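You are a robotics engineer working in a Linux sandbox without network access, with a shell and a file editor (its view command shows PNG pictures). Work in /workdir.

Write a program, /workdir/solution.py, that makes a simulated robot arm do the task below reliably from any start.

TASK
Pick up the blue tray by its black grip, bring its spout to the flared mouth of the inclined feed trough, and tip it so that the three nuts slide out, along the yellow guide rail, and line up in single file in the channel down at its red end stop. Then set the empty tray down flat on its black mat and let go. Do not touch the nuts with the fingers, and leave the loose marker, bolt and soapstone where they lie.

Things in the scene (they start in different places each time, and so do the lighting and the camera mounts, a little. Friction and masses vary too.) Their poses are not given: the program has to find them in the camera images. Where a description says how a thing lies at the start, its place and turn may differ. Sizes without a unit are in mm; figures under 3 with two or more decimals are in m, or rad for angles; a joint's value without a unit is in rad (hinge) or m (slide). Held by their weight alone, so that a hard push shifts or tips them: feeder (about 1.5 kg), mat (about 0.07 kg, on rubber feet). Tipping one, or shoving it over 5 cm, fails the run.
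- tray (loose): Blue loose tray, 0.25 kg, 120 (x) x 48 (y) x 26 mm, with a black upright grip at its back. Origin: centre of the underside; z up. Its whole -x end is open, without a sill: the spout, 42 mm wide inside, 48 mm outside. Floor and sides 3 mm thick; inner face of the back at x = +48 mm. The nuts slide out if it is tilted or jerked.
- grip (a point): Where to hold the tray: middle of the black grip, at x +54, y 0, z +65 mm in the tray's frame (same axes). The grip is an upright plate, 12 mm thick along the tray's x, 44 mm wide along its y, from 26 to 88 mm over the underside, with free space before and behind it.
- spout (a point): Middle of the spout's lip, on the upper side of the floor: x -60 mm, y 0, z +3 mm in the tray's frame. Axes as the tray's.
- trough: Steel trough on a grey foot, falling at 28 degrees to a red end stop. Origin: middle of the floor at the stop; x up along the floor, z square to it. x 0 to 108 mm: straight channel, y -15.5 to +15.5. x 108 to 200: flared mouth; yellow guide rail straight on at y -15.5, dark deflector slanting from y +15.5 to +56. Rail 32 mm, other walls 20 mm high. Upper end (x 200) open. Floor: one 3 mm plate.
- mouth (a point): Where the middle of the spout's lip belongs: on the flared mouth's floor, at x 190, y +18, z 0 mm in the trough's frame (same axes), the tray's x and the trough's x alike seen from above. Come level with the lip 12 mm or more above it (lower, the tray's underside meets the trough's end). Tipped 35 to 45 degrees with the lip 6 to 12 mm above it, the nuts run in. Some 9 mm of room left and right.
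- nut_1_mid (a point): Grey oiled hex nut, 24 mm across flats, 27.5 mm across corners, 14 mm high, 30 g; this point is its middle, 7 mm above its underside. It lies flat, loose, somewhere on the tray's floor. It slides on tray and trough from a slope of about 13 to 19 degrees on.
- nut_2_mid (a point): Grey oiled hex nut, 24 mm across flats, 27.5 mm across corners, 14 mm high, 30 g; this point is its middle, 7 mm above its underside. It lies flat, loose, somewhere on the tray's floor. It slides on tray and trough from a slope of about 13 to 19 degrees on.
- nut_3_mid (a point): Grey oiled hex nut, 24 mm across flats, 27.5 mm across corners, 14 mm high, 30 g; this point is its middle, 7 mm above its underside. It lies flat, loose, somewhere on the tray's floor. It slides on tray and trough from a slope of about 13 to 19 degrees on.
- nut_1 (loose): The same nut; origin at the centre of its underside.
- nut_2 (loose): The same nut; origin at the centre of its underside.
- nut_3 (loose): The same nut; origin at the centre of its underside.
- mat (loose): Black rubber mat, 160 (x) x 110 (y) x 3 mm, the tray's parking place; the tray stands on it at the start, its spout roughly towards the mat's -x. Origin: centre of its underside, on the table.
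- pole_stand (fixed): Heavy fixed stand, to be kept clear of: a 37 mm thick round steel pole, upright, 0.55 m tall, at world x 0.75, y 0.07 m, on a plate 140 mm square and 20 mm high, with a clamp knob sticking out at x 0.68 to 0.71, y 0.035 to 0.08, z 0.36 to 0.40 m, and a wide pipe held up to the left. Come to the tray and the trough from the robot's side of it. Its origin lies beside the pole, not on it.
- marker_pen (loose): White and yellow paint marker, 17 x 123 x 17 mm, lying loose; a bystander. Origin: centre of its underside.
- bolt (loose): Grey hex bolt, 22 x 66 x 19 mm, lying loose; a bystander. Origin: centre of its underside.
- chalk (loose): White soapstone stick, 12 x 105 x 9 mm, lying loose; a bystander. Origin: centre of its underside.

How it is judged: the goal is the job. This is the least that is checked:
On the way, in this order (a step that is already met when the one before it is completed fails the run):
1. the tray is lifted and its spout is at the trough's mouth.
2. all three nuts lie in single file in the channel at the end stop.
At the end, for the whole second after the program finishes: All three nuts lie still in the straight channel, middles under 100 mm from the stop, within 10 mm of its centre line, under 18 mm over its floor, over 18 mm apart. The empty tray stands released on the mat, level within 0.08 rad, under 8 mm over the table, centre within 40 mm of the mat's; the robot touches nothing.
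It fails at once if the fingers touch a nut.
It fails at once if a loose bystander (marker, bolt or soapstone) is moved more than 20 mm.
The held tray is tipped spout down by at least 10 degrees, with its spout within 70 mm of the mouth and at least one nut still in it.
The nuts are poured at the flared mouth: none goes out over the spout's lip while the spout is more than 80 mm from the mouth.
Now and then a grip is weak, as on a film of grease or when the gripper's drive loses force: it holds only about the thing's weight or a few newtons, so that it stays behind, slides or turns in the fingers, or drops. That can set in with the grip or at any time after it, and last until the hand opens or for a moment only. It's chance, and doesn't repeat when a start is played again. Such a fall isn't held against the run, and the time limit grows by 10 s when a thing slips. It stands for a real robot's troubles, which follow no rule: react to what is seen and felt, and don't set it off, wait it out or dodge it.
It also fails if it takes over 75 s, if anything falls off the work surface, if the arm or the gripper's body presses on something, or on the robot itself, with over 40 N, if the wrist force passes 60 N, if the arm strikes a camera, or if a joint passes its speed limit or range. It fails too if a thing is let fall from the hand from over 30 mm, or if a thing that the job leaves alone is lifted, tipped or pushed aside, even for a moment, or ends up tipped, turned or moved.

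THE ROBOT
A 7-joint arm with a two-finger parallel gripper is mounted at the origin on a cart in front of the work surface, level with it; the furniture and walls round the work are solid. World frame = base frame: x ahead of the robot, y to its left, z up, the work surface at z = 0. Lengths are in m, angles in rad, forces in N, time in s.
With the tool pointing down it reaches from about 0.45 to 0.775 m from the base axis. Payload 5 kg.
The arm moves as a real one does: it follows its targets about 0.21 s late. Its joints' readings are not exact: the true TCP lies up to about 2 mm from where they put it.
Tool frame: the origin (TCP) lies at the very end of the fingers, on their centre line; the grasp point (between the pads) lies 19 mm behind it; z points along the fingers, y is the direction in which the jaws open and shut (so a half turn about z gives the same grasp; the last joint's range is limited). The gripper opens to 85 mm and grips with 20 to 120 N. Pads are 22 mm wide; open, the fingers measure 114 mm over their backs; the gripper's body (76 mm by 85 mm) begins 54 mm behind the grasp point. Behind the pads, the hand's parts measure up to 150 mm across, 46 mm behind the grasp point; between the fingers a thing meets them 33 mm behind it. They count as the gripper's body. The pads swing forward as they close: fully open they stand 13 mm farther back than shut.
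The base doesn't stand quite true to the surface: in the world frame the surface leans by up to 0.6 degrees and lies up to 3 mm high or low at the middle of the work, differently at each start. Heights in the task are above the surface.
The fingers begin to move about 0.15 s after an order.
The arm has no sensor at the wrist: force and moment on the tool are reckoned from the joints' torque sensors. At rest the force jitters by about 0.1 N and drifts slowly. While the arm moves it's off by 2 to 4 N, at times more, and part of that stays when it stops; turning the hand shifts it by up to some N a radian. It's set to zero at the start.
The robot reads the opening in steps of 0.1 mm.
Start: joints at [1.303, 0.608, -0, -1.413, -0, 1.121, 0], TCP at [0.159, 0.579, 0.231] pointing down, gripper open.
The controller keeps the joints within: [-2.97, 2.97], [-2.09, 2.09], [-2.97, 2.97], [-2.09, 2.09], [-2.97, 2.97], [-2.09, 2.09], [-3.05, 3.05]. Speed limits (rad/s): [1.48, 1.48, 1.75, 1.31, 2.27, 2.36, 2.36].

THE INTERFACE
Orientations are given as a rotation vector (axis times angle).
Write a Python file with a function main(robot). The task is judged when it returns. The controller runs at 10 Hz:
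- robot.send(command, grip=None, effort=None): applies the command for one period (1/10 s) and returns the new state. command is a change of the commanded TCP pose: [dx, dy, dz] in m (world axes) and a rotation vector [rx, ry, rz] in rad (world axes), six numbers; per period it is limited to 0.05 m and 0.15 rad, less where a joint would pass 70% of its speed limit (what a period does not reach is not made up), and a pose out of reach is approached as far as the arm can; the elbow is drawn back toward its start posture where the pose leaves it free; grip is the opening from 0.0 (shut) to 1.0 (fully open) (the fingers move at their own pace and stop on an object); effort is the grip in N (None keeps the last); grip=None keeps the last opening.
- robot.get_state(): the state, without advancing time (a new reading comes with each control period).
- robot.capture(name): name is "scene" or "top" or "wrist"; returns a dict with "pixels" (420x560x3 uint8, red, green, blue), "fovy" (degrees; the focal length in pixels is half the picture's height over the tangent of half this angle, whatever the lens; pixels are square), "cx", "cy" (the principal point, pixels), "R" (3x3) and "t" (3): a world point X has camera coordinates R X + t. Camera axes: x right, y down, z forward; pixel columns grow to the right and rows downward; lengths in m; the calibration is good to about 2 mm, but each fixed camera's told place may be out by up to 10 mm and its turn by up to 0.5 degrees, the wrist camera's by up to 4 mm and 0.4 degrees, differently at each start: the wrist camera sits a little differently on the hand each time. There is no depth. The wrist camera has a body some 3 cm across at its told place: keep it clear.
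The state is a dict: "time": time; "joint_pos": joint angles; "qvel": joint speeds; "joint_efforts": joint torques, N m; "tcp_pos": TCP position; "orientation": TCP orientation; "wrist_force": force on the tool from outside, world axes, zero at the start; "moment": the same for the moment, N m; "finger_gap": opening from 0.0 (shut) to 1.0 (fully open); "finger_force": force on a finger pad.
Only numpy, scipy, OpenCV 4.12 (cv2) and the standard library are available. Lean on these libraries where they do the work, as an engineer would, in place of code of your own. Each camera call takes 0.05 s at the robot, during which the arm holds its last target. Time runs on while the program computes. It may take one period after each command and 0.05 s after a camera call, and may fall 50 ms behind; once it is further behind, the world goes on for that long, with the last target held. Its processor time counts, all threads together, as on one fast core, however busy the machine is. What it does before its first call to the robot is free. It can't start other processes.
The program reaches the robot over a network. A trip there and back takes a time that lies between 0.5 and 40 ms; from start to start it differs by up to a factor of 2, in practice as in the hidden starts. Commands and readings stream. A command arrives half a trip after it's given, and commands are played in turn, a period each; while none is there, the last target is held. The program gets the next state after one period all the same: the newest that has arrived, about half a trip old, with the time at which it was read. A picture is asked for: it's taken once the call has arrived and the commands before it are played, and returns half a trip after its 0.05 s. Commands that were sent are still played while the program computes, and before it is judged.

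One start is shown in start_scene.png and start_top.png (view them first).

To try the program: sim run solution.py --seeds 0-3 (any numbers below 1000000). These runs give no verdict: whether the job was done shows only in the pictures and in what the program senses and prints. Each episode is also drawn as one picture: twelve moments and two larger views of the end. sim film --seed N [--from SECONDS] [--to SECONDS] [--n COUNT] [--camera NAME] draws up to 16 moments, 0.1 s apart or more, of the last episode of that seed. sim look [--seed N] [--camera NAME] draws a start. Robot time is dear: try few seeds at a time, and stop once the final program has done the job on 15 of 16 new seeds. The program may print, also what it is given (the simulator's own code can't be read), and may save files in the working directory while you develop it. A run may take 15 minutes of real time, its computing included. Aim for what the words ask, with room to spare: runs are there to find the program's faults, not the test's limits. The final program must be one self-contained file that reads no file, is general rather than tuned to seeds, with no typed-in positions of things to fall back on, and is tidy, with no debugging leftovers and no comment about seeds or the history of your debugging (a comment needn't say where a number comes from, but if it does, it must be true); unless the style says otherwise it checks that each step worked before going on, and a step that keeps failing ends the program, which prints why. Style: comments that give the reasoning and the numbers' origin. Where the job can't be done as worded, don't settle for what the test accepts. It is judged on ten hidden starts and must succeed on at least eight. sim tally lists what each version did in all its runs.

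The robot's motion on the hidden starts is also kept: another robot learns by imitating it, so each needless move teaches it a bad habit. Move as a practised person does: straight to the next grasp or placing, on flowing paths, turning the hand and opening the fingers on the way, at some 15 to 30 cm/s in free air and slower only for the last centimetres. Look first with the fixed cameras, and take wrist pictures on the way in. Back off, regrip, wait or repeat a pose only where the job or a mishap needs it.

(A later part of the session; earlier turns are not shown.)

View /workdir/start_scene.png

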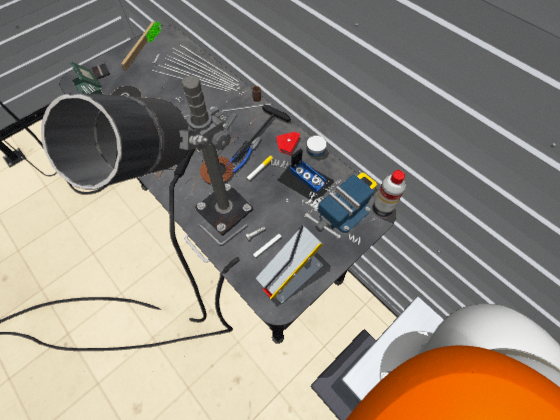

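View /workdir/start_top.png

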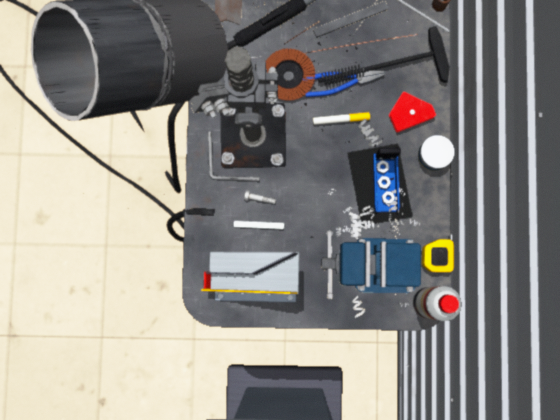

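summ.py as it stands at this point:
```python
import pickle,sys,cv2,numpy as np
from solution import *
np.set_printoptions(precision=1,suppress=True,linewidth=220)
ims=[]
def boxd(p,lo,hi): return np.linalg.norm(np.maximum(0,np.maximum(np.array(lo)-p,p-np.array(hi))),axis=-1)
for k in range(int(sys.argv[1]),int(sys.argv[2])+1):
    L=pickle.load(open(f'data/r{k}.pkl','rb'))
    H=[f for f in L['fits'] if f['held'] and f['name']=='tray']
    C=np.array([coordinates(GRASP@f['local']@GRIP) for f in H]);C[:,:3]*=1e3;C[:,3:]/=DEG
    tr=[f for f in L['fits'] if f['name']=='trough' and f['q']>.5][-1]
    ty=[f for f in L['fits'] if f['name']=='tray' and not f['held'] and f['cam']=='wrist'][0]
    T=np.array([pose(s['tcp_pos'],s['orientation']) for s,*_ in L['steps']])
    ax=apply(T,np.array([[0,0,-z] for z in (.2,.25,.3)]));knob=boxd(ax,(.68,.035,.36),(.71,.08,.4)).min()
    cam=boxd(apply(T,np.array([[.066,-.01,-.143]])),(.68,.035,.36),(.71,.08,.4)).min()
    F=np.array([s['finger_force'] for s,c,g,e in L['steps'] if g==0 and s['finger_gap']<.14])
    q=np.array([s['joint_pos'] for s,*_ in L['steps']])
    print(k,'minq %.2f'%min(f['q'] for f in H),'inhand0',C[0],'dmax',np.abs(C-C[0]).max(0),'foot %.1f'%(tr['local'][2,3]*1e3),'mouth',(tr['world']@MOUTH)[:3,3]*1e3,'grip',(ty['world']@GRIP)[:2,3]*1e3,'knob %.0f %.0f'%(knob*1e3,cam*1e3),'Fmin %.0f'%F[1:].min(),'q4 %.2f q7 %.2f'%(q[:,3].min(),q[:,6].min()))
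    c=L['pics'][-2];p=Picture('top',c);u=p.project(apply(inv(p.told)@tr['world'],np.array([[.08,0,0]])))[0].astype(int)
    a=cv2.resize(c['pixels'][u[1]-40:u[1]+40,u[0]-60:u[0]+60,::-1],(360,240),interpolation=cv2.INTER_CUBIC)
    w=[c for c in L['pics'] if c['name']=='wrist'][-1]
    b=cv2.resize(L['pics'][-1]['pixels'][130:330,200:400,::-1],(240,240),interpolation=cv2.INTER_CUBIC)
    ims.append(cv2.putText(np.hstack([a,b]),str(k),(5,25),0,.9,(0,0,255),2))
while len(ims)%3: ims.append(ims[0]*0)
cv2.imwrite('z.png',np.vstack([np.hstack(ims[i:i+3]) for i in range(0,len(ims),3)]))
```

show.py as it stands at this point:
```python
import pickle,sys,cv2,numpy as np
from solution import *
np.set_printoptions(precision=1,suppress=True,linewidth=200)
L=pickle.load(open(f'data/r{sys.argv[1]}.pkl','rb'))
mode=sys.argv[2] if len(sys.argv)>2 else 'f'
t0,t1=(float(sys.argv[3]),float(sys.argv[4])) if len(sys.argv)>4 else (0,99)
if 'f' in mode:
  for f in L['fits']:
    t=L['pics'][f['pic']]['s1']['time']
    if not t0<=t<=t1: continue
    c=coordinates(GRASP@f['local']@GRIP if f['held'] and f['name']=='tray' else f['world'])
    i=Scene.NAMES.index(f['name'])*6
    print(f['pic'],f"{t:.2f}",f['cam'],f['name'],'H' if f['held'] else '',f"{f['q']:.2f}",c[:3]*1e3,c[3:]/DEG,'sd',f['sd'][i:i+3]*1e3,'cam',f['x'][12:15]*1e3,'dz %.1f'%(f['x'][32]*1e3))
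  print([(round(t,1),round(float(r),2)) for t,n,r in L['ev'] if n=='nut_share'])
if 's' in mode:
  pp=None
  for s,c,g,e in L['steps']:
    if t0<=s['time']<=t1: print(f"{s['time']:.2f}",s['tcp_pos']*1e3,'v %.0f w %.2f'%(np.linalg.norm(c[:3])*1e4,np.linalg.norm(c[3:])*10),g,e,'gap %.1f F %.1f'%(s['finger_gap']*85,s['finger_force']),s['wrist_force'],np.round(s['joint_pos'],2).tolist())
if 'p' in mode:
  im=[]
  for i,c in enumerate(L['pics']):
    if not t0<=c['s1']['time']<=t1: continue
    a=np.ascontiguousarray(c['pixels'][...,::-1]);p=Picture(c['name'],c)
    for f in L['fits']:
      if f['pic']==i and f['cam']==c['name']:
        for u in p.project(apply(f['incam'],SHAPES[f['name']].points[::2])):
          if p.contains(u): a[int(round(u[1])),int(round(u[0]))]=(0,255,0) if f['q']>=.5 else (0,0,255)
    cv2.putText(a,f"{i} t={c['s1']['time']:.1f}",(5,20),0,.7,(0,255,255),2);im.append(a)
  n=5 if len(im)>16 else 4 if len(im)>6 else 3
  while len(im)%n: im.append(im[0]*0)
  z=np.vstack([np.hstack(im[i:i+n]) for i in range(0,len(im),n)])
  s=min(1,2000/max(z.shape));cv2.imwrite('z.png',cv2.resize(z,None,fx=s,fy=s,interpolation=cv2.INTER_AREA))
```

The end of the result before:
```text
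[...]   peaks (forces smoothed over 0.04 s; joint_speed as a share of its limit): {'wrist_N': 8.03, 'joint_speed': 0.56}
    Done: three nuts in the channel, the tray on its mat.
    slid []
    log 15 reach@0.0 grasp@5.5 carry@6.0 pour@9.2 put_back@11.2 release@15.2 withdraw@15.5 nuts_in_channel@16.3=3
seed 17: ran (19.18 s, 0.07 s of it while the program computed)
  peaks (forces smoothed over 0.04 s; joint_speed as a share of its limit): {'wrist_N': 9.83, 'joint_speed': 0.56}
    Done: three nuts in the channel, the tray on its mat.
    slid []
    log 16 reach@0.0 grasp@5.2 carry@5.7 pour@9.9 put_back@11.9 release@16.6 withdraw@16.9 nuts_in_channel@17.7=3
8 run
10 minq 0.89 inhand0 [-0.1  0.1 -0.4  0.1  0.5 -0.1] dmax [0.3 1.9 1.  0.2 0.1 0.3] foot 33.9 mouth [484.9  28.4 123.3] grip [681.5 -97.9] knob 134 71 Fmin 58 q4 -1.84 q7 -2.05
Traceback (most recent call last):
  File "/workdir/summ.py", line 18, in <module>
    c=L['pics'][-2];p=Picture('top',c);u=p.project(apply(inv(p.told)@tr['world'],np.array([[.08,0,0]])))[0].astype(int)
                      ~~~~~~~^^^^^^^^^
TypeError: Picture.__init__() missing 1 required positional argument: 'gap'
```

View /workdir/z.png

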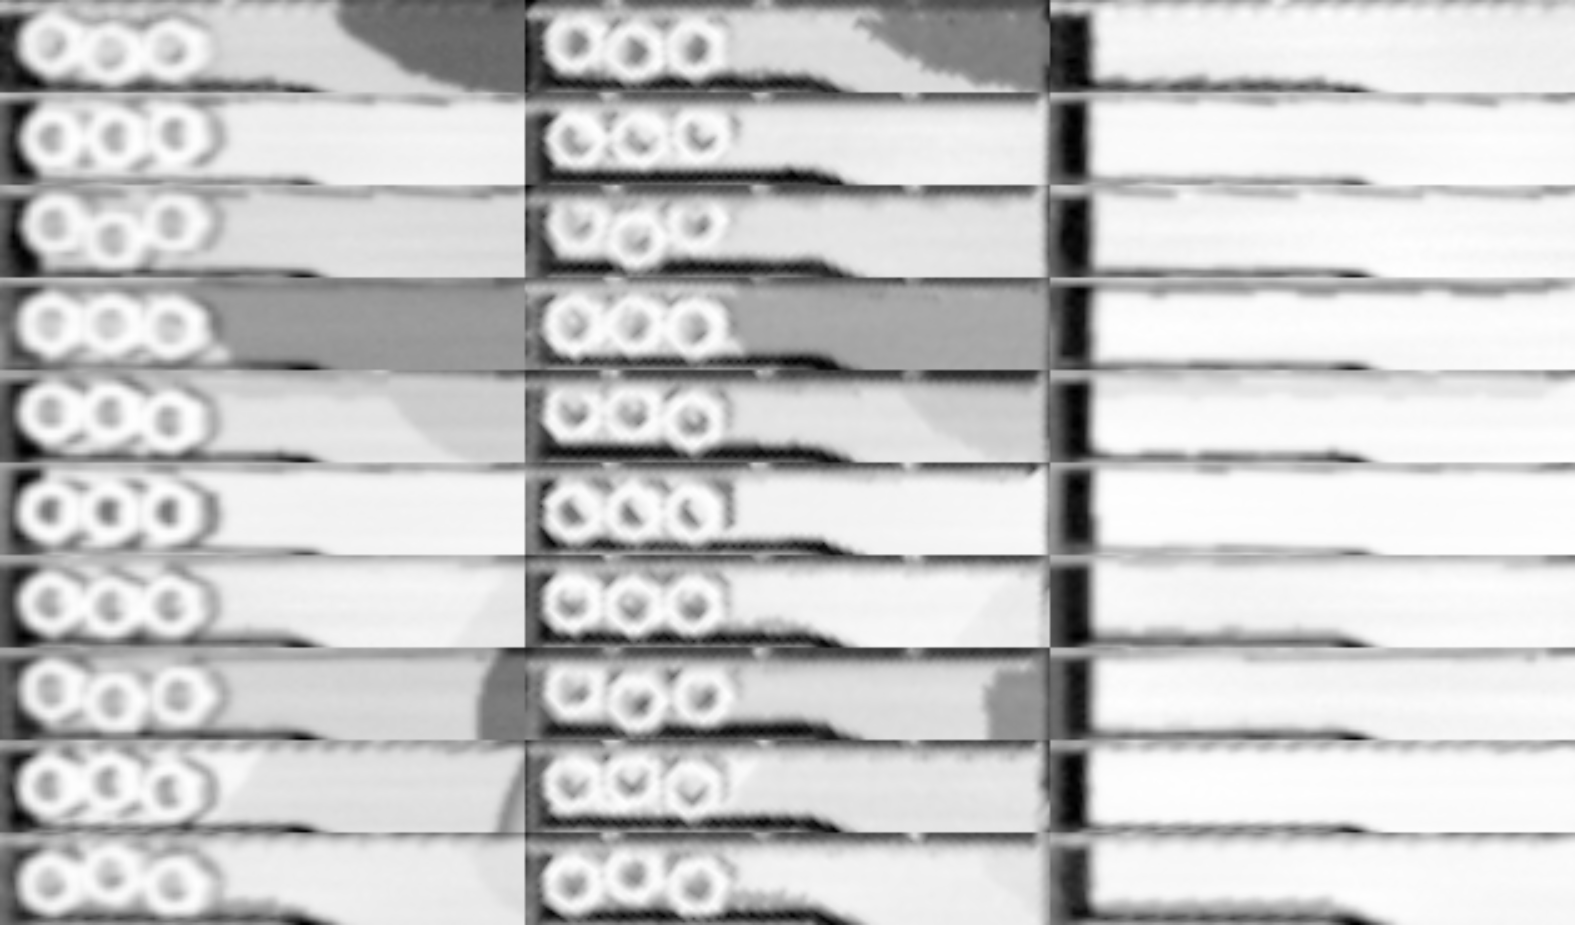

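```bash
cd /workdir; sed -i "s/Picture('top',c)/Picture('top',c,1)/" summ.py; sed -i "s/Picture(c\['name'\],c)/Picture(c['name'],c,1)/" show.py; python3 summ.py 10 17; cp z.png z1.png
cat > inj.py <<'E'
# fault injection: PHASE, DELAY ticks, opening GAP for DUR ticks (None: until the program opens), readings faked meanwhile
_I=dict(n=None,done=False)
_ph=getattr(Job,PHASE)
def _p2(self,*a):
    if _I['n'] is None: _I['n']=-DELAY
    return _ph(self,*a)
setattr(Job,PHASE,_p2)
_send=_R.send
def _s2(s,c,g=None,e=None):
    if _I['n'] is not None and not _I['done']:
        _I['n']+=1
        if g>0.3 or (DUR and _I['n']>DUR+3): _I['done']=True
        elif _I['n']>0:
            st=dict(_send(s,c,GAP if not DUR or _I['n']<=DUR else g,e))
            if FAKE: st['finger_gap']=.131;st['finger_force']=58.
            return st
    return _send(s,c,g,e)
_R.send=_s2
E
cat > mi.sh <<'E'
(cat dev.py; echo "PHASE,DELAY,GAP,DUR,FAKE=$2"; cat inj.py) > inj_$1.py; sim run inj_$1.py --seeds $3 | grep -v -e printed -e '^1 run' | sed "s/^/$1: /"
E
sh mi.sh A "'carry',0,.3,None,True" 20; sh mi.sh B "'carry',12,.3,2,True" 21;  sh mi.sh C "'put_back',22,.3,2,True" 22; sh mi.sh D "'carry',10,.18,None,False" 23
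```

View /workdir/z1.png

```text
10 minq 0.89 inhand0 [-0.1  0.1 -0.4  0.1  0.5 -0.1] dmax [0.3 1.9 1.  0.2 0.1 0.3] foot 33.9 mouth [484.9  28.4 123.3] grip [681.5 -97.9] knob 134 71 Fmin 58 q4 -1.84 q7 -2.05
11 minq 0.84 inhand0 [ 0.2 -0.  -0.7  0.2  0.2 -0.2] dmax [0.1 1.6 1.  0.1 0.3 0.5] foot 33.1 mouth [453.3   1.6 125. ] grip [669.  -75.9] knob 114 64 Fmin 58 q4 -1.91 q7 -1.28
12 minq 0.84 inhand0 [ 0.   0.6 -0.2  0.1  0.3 -0.2] dmax [0.2 2.5 0.5 0.1 0.4 0.3] foot 32.9 mouth [475.4  38.8 124.1] grip [ 680.6 -141.3] knob 158 93 Fmin 58 q4 -1.85 q7 -1.92
13 minq 0.86 inhand0 [-0.2 -0.1 -0.8  0.4  0.5 -0. ] dmax [0.6 0.6 0.5 0.3 0.1 0.2] foot 34.7 mouth [500.3  34.1 123.6] grip [698.3 -94.9] knob 126 62 Fmin 58 q4 -1.77 q7 -1.73
14 minq 0.77 inhand0 [ 0.1  0.2 -0.4  0.2  0.4 -0.2] dmax [0.2 2.3 0.5 0.2 0.2 0.4] foot 33.0 mouth [444.2  -7.3 123.9] grip [ 697.5 -177.2] knob 200 136 Fmin 58 q4 -1.97 q7 -2.02
15 minq 0.75 inhand0 [-0.   0.6 -0.6  0.1  0.4 -0.2] dmax [0.  0.1 0.7 0.2 0.1 0.5] foot 34.0 mouth [517.9  23.9 126.4] grip [ 688.2 -230.7] knob 162 96 Fmin 58 q4 -1.75 q7 -1.86
16 minq 0.90 inhand0 [ 0.1  0.5 -0.4  0.   0.3 -0.1] dmax [0.1 3.1 0.6 0.2 0.1 0.4] foot 34.4 mouth [466.9  -3.3 126.7] grip [ 695.3 -119. ] knob 154 100 Fmin 58 q4 -1.87 q7 -2.64
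17 minq 0.81 inhand0 [-0.3  0.9 -0.   0.2  0.8 -0.1] dmax [0.7 2.  0.7 0.3 0.2 0.4] foot 33.7 mouth [553.9   9.4 122.3] grip [ 692.5 -104.9] knob 122 60 Fmin 58 q4 -1.74 q7 -2.05
A: seed 20: ran (21.62 s, 0.2 s of it while the program computed)
A:   peaks (forces smoothed over 0.04 s; joint_speed as a share of its limit): {'wrist_N': 16.45, 'joint_speed': 0.54}
A:     the tray is slipping: setting it down to grip it anew
A:     Stopped: the tray is empty and parked, but three nuts are not seen in the channel.
A:     slid [(6.4, 1, 28.0, True), (6.6, 2, 47.5, True)]
A:     log 18 reach@0.0 grasp@5.2 carry@5.7 carry!@6.4=Slip('the tray is slipping') retrace@6.4 release@7.3 reach@7.4 grasp@8.3 carry@8.8 pour@12.6 put_back@14.6 release@19.0 withdraw@19.3 nuts_in_channel@20.1=0 nuts_in_channel@20.1=0 withdraw!@20.1=Failure('the tray is empty and parked, but three nuts are not seen in the channel')
A: seed 20 drawn, picture: /workdir/pics/film_32_20.png
B: seed 21: ran (12.67 s, 0.64 s of it while the program computed)
B:   peaks (forces smoothed over 0.04 s; joint_speed as a share of its limit): {'wrist_N': 7.41, 'joint_speed': 0.53}
B:     the tray is slipping: setting it down to grip it anew
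B:     the tray has left the fingers: looking for it
B:     Stopped: the tray is not to be found standing upright.
B:     slid [(7.6, 1, 0.0, False), (7.8, 2, 0.0, False), (8.1, 3, 0.0, False)]
B:     log 19 reach@0.0 grasp@5.3 carry@5.8 carry!@7.8=Slip('the tray is slipping') retrace@7.8 retrace!@8.4=Lost('the tray has left the fingers') relocate@8.4 relocate!@10.9=Failure('the tray is not to be found standing upright')
B: seed 21 drawn, picture: /workdir/pics/film_33_21.png
C: seed 22: ran (22.2 s, 0.46 s of it while the program computed)
C:   peaks (forces smoothed over 0.04 s; joint_speed as a share of its limit): {'wrist_N': 9.91, 'joint_speed': 0.66}
C:     the tray has left the fingers: looking for it
C:     the fingers did not close on the tray's grip: looking for it
C:     Stopped: the tray has fallen over.
C:     slid [(14.1, 1, 10.1, True), (14.3, 2, 10.1, False), (14.5, 3, 10.1, False), (14.7, 4, 10.1, False)]
C:     log 20 reach@0.0 grasp@5.1 carry@5.6 pour@9.3 put_back@11.3 put_back!@15.0=Lost('the tray has left the fingers') relocate@15.0 reach@16.5 grasp@19.4 grasp!@20.0=Lost("the fingers did not close on the tray's grip") relocate@20.0 relocate!@20.6=Failure('the tray has fallen over')
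C: seed 22 drawn, picture: /workdir/pics/film_34_22.png
D: seed 23: stopped at 9.24 s: the force at the wrist passed 60 N (9.24 s, 0.72 s of it while the program computed)
D:   peaks (forces smoothed over 0.04 s; joint_speed as a share of its limit): {'wrist_N': 60.3, 'joint_speed': 0.49}
D:     the tray is slipping: setting it down to grip it anew
D: seed 23 drawn, picture: /workdir/pics/film_35_23.png
```

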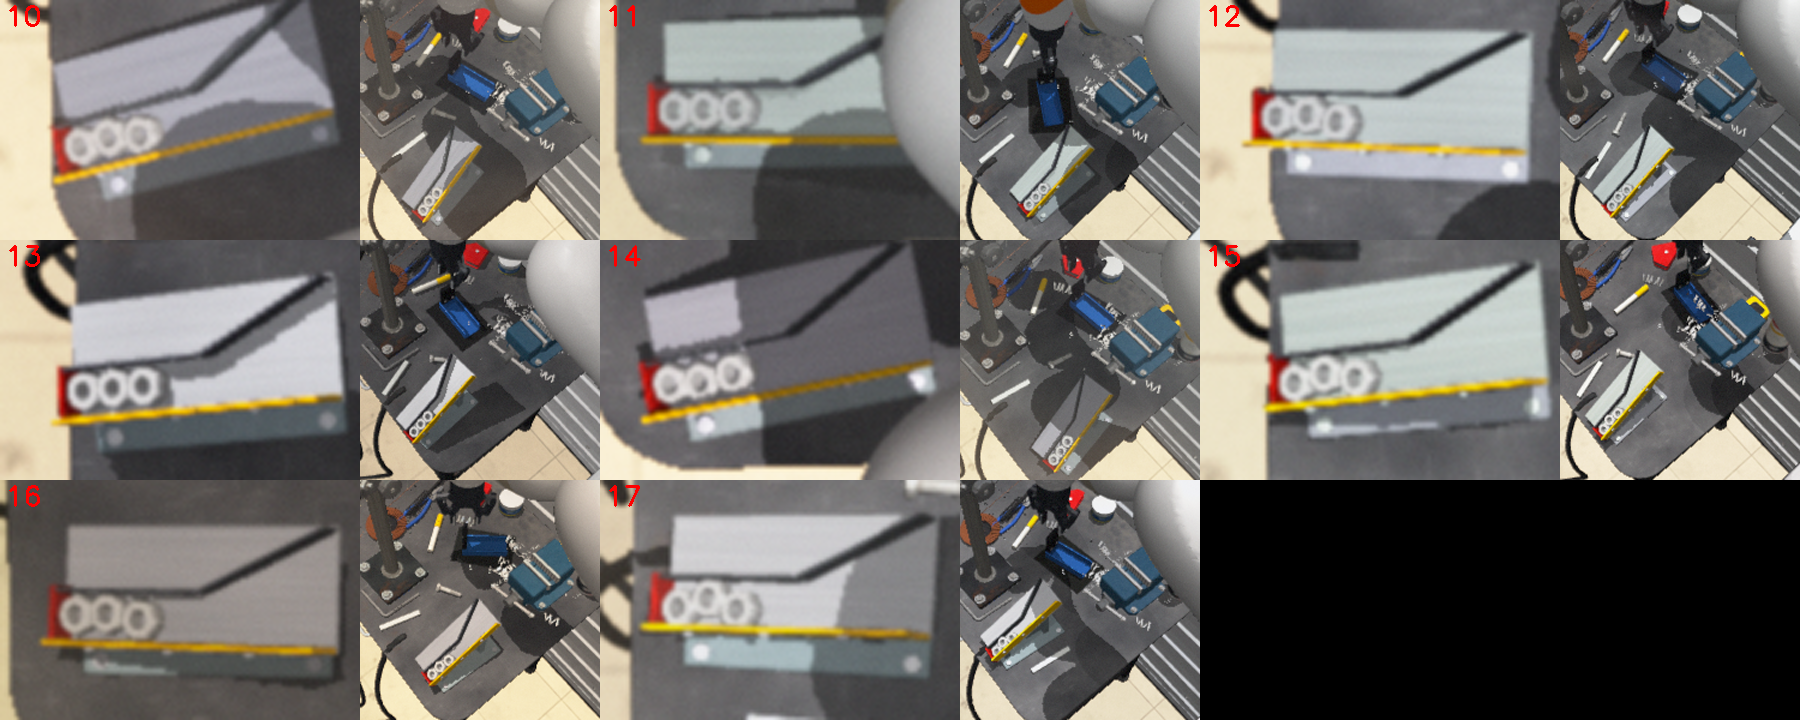

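```bash
cd /workdir; python3 show.py 18 fps 5.5 9.5; cp z.png z1.png; python3 show.py 19 p 6.5 12; cp z.png z2.png; python3 show.py 20 p 13.3 22; cp z.png z3.png; sim film --seed 23 --from 6.6 --to 9.3 --n 12 --camera wrist
```

View /workdir/z1.png

View /workdir/z2.png

View /workdir/z3.png

```text
8 5.72 wrist tray H 0.82 [-0.   0.4 -0.6] [ 0.2  0.1 -0.1] sd [0.7 1.9 1.2] cam [ 0.5  2.5 -3. ] dz -0.6
9 6.08 wrist tray H 0.75 [-0.   0.5 -2.6] [ 0.3 -0.2 -0.3] sd [0.3 0.9 1.1] cam [ 0.6  3.2 -4.2] dz -0.4
9 6.08 wrist trough H 0.00 [419.8 181.8  36.8] [-89.3 -28.3   0.9] sd [2.  1.2 0.9] cam [ 0.5  2.5 -3. ] dz -0.6
10 6.44 wrist tray H 0.32 [-0.   0.4 -0.6] [ 0.2  0.1 -0.1] sd [0.3 1.  1.5] cam [ 0.5  2.5 -3. ] dz -0.6
10 6.44 wrist tray H 0.85 [ -0.3   1.  -26.3] [ 0.9 -1.  -0.8] sd [0.4 1.4 1.6] cam [ 1.   3.2 -4.1] dz -0.5
10 6.44 wrist tray H 0.80 [ -0.2   0.8 -27.9] [ 0.8 -0.6 -0.5] sd [0.4 1.4 1.6] cam [ 0.9  2.9 -3.6] dz -0.5
10 6.44 wrist tray H 0.83 [  0.1   0.3 -30.5] [ 0.6  0.6 -0.1] sd [0.4 1.4 1.6] cam [ 0.3  2.4 -3.1] dz -0.6
10 6.44 wrist tray H 0.72 [  1.9   1.4 -24.3] [ 0.9 -1.1 -1.1] sd [0.4 1.4 1.7] cam [ 2.7  3.6 -4.7] dz -0.4
10 6.44 wrist tray H 0.83 [ -0.3   2.5 -26.6] [ 0.8 -0.7 -0.5] sd [0.4 1.4 1.5] cam [ 0.9  1.7 -4.6] dz -0.5
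10 6.44 wrist tray H 0.82 [ -0.3  -0.4 -25.9] [ 0.9 -1.1 -1. ] sd [0.4 1.4 1.6] cam [ 1.   4.7 -3.8] dz -0.4
11 6.67 wrist tray H 0.35 [ -0.3   1.  -26.3] [ 0.9 -1.  -0.8] sd [0.3 1.  1.5] cam [ 1.   3.2 -4.1] dz -0.5
11 6.67 wrist tray H 0.84 [ -0.2   1.  -46. ] [ 1.6 -0.8 -1. ] sd [0.4 1.3 1.7] cam [ 1.1  3.5 -5. ] dz -0.3
11 6.67 wrist tray H 0.83 [  0.    0.6 -48.1] [ 1.6 -0.3 -0.7] sd [0.4 1.3 1.6] cam [ 1.1  3.2 -4.5] dz -0.4
11 6.67 wrist tray H 0.82 [  0.1   0.2 -49.8] [ 1.6 -0.  -0.3] sd [0.4 1.3 1.6] cam [ 1.1  2.9 -3.8] dz -0.5
11 6.67 wrist tray H 0.75 [  1.    1.5 -43.9] [ 1.6 -0.9 -1.3] sd [0.4 1.3 1.7] cam [ 1.6  3.8 -5.8] dz -0.2
11 6.67 wrist tray H 0.86 [ -0.1   1.6 -46.5] [ 1.6 -0.6 -0.7] sd [0.4 1.3 1.6] cam [ 1.1  2.7 -5.3] dz -0.3
11 6.67 wrist tray H 0.85 [ -0.2   0.4 -45.9] [ 1.6 -0.9 -1.3] sd [0.4 1.2 1.7] cam [ 1.1  4.2 -4.9] dz -0.3
12 6.89 wrist tray H 0.83 [ -0.1   1.6 -47.7] [ 1.8 -0.9 -0.8] sd [0.3 0.8 1.1] cam [ 1.1  2.9 -6.1] dz -0.2
13 7.46 wrist tray  0.77 [ 629.8 -142.3   13.5] [24.8 -0.1 -0.6] sd [0.8 1.3 0.8] cam [ 1.   2.7 -5.3] dz -0.4
14 8.82 wrist tray H 0.82 [ 0.3  0.3 -0.4] [ 0.2 -0.1 -0.1] sd [0.4 1.2 1.1] cam [ 1.   2.8 -5.3] dz -0.4
15 9.18 wrist tray H 0.86 [ 0.4  0.4 -0.4] [ 0.2 -0.1 -0.2] sd [0.3 0.8 1. ] cam [ 0.8  2.9 -5.3] dz -0.4
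15 9.18 wrist trough H 0.00 [420.8 182.4  39.1] [-89.5 -28.3   1. ] sd [1.3 0.9 0.9] cam [ 1.   2.8 -5.3] dz -0.4
[(14.6, 0.0)]
5.56 [ 678.2 -120.2   57.8] v 0 w 0.00 0.0 60 gap 12.4 F 0.6 [2.4 1.2 4.4] [-0.14, 1.01, -0.06, -1.16, 0.06, 0.96, -2.21]
5.66 [ 678.2 -120.2   57.8] v 0 w 0.00 0.0 60 gap 11.2 F 58.8 [-4.6  1.7 10.9] [-0.14, 1.01, -0.06, -1.16, 0.06, 0.96, -2.2]
5.83 [ 678.2 -120.2   57.7] v 32 w 0.01 0.3 60 gap 11.5 F 43.1 [-4.2  0.9  3. ] [-0.14, 1.01, -0.06, -1.16, 0.05, 0.96, -2.2]
5.92 [ 678.1 -120.2   58.6] v 57 w 0.01 0.3 60 gap 16.5 F 0.0 [-2.2 -0.2  1.1] [-0.14, 1.01, -0.05, -1.16, 0.05, 0.96, -2.2]
6.03 [ 678.1 -120.2   61.9] v 85 w 0.02 0.3 60 gap 25.5 F 0.0 [-2.3 -0.9 -1.4] [-0.15, 1.0, -0.05, -1.16, 0.05, 0.96, -2.2]
6.18 [ 678.2 -120.2   70.5] v 104 w 0.05 0.3 60 gap 25.5 F 0.0 [-1.  -0.3  0.1] [-0.15, 0.99, -0.05, -1.16, 0.05, 0.98, -2.2]
6.28 [ 678.1 -120.2   76.9] v 125 w 0.08 0.3 60 gap 25.5 F 0.0 [-2.8  0.2  1. ] [-0.15, 0.98, -0.05, -1.16, 0.05, 0.99, -2.2]
6.38 [ 678.1 -120.2   86.3] v 147 w 0.15 0.3 60 gap 25.5 F 0.0 [-0.9  0.2 -1.2] [-0.15, 0.97, -0.05, -1.16, 0.04, 1.01, -2.19]
6.61 [ 678.1 -120.2  107.8] v 22 w 0.03 0.3 120 gap 25.5 F 0.0 [-3.1 -2.8  0.6] [-0.15, 0.94, -0.05, -1.15, 0.04, 1.04, -2.17]
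6.83 [ 677.9 -120.3  110.2] v 8 w 0.04 0.3 120 gap 25.5 F 0.0 [-1.6  0.7  0.2] [-0.15, 0.94, -0.05, -1.15, 0.04, 1.05, -2.17]
6.99 [ 678.1 -120.6  109.9] v 37 w 0.03 0.3 120 gap 25.5 F 0.0 [-2.8  0.6  0.9] [-0.15, 0.94, -0.05, -1.14, 0.04, 1.06, -2.17]
7.09 [ 678.4 -120.9  108.6] v 3 w 0.02 0.3 120 gap 25.5 F 0.0 [-2.3 -1.7  1. ] [-0.15, 0.95, -0.04, -1.14, 0.04, 1.06, -2.17]
7.19 [ 678.5 -121.1  107.2] v 26 w 0.03 0.3 120 gap 25.5 F 0.0 [-2.7 -0.4  1.4] [-0.15, 0.95, -0.04, -1.14, 0.04, 1.06, -2.17]
7.29 [ 678.5 -121.3  107.3] v 0 w 0.00 0.3 120 gap 25.5 F 0.0 [-3.3 -0.6  0.5] [-0.15, 0.95, -0.04, -1.14, 0.04, 1.06, -2.17]
7.39 [ 678.6 -121.5  108.1] v 0 w 0.00 0.55 120 gap 25.5 F 0.0 [-2.8 -1.1  0.2] [-0.16, 0.95, -0.04, -1.14, 0.04, 1.06, -2.17]
7.56 [ 678.6 -121.6  108.5] v 27 w 0.02 0.55 120 gap 40.0 F 0.0 [-3.1  0.   0.6] [-0.16, 0.95, -0.04, -1.14, 0.03, 1.06, -2.17]
7.66 [ 678.6 -121.5  107.5] v 77 w 0.06 0.55 120 gap 46.7 F 0.0 [-3.  -0.3  1.6] [-0.16, 0.95, -0.04, -1.14, 0.03, 1.06, -2.17]
7.76 [ 678.7 -121.4  103.8] v 83 w 0.06 0.55 120 gap 46.7 F 0.0 [-2.3 -0.1  2.8] [-0.16, 0.95, -0.03, -1.14, 0.03, 1.05, -2.17]
7.86 [ 678.6 -121.1   97.5] v 77 w 0.06 0.55 120 gap 46.7 F 0.0 [-1.3 -0.9  1.7] [-0.16, 0.96, -0.03, -1.14, 0.03, 1.04, -2.17]
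7.96 [ 678.6 -120.7   90.2] v 71 w 0.05 0.55 120 gap 46.7 F 0.0 [-2.7 -1.4  1.8] [-0.16, 0.97, -0.03, -1.15, 0.03, 1.02, -2.17]
8.06 [ 678.6 -120.3   82.9] v 66 w 0.05 0.55 120 gap 46.7 F 0.0 [-3.   1.1  1.1] [-0.16, 0.98, -0.03, -1.15, 0.02, 1.01, -2.18]
8.16 [ 678.5 -120.    75.8] v 61 w 0.04 0.55 120 gap 46.7 F 0.0 [-0.7  0.8  2.1] [-0.16, 0.99, -0.03, -1.15, 0.02, 1.0, -2.18]
8.26 [ 678.5 -119.7   69.3] v 27 w 0.02 0.55 120 gap 46.7 F 0.0 [-4.1 -0.1  1.6] [-0.16, 1.0, -0.03, -1.15, 0.02, 0.98, -2.18]
8.36 [ 678.5 -119.5   64.2] v 0 w 0.00 0.0 60 gap 46.7 F 0.0 [-1.7 -1.3  0.9] [-0.16, 1.0, -0.03, -1.16, 0.02, 0.98, -2.18]
8.46 [ 678.4 -119.4   61.4] v 0 w 0.00 0.0 60 gap 42.1 F 0.0 [-1.8 -0.9  1.1] [-0.16, 1.01, -0.02, -1.16, 0.02, 0.97, -2.18]
8.56 [ 678.5 -119.3   60.3] v 0 w 0.00 0.0 60 gap 27.3 F 0.0 [-1.1  0.3  0.9] [-0.16, 1.01, -0.02, -1.16, 0.01, 0.97, -2.18]
8.66 [ 678.5 -119.2   59.9] v 0 w 0.00 0.0 60 gap 12.4 F 0.8 [-5.9 -1.6  2.4] [-0.16, 1.01, -0.02, -1.16, 0.01, 0.97, -2.18]
8.76 [ 678.4 -119.3   59.9] v 0 w 0.00 0.0 60 gap 11.2 F 59.7 [-5.6 -0.8  8.4] [-0.16, 1.01, -0.02, -1.16, 0.01, 0.97, -2.18]
8.93 [ 678.4 -119.3   59.9] v 32 w 0.01 0.0 60 gap 11.2 F 59.5 [-5.  -1.7  4.6] [-0.16, 1.01, -0.02, -1.16, 0.01, 0.97, -2.18]
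9.03 [ 678.4 -119.2   60.7] v 57 w 0.01 0.0 60 gap 11.4 F 44.0 [-1.9 -2.3 -2.2] [-0.16, 1.01, -0.02, -1.16, 0.01, 0.97, -2.18]
9.12 [ 678.3 -119.2   63.9] v 86 w 0.02 0.0 60 gap 11.4 F 39.0 [-2.5 -0.3 -3.3] [-0.16, 1.0, -0.02, -1.16, 0.01, 0.97, -2.18]
9.28 [ 678.4 -119.2   72.6] v 104 w 0.05 0.0 60 gap 11.4 F 38.9 [-1.   0.  -2.1] [-0.16, 0.99, -0.02, -1.16, 0.01, 0.99, -2.18]
9.38 [ 678.3 -119.2   79.1] v 125 w 0.08 0.0 60 gap 11.4 F 38.8 [-0.9 -1.7 -2.1] [-0.16, 0.98, -0.02, -1.15, 0.01, 1.0, -2.18]
9.48 [ 678.3 -119.2   88.5] v 148 w 0.15 0.0 60 gap 11.4 F 36.3 [-2.4  0.6 -2.7] [-0.16, 0.97, -0.02, -1.15, 0.01, 1.02, -2.17]
picture: /workdir/pics/part_0_23.png
```

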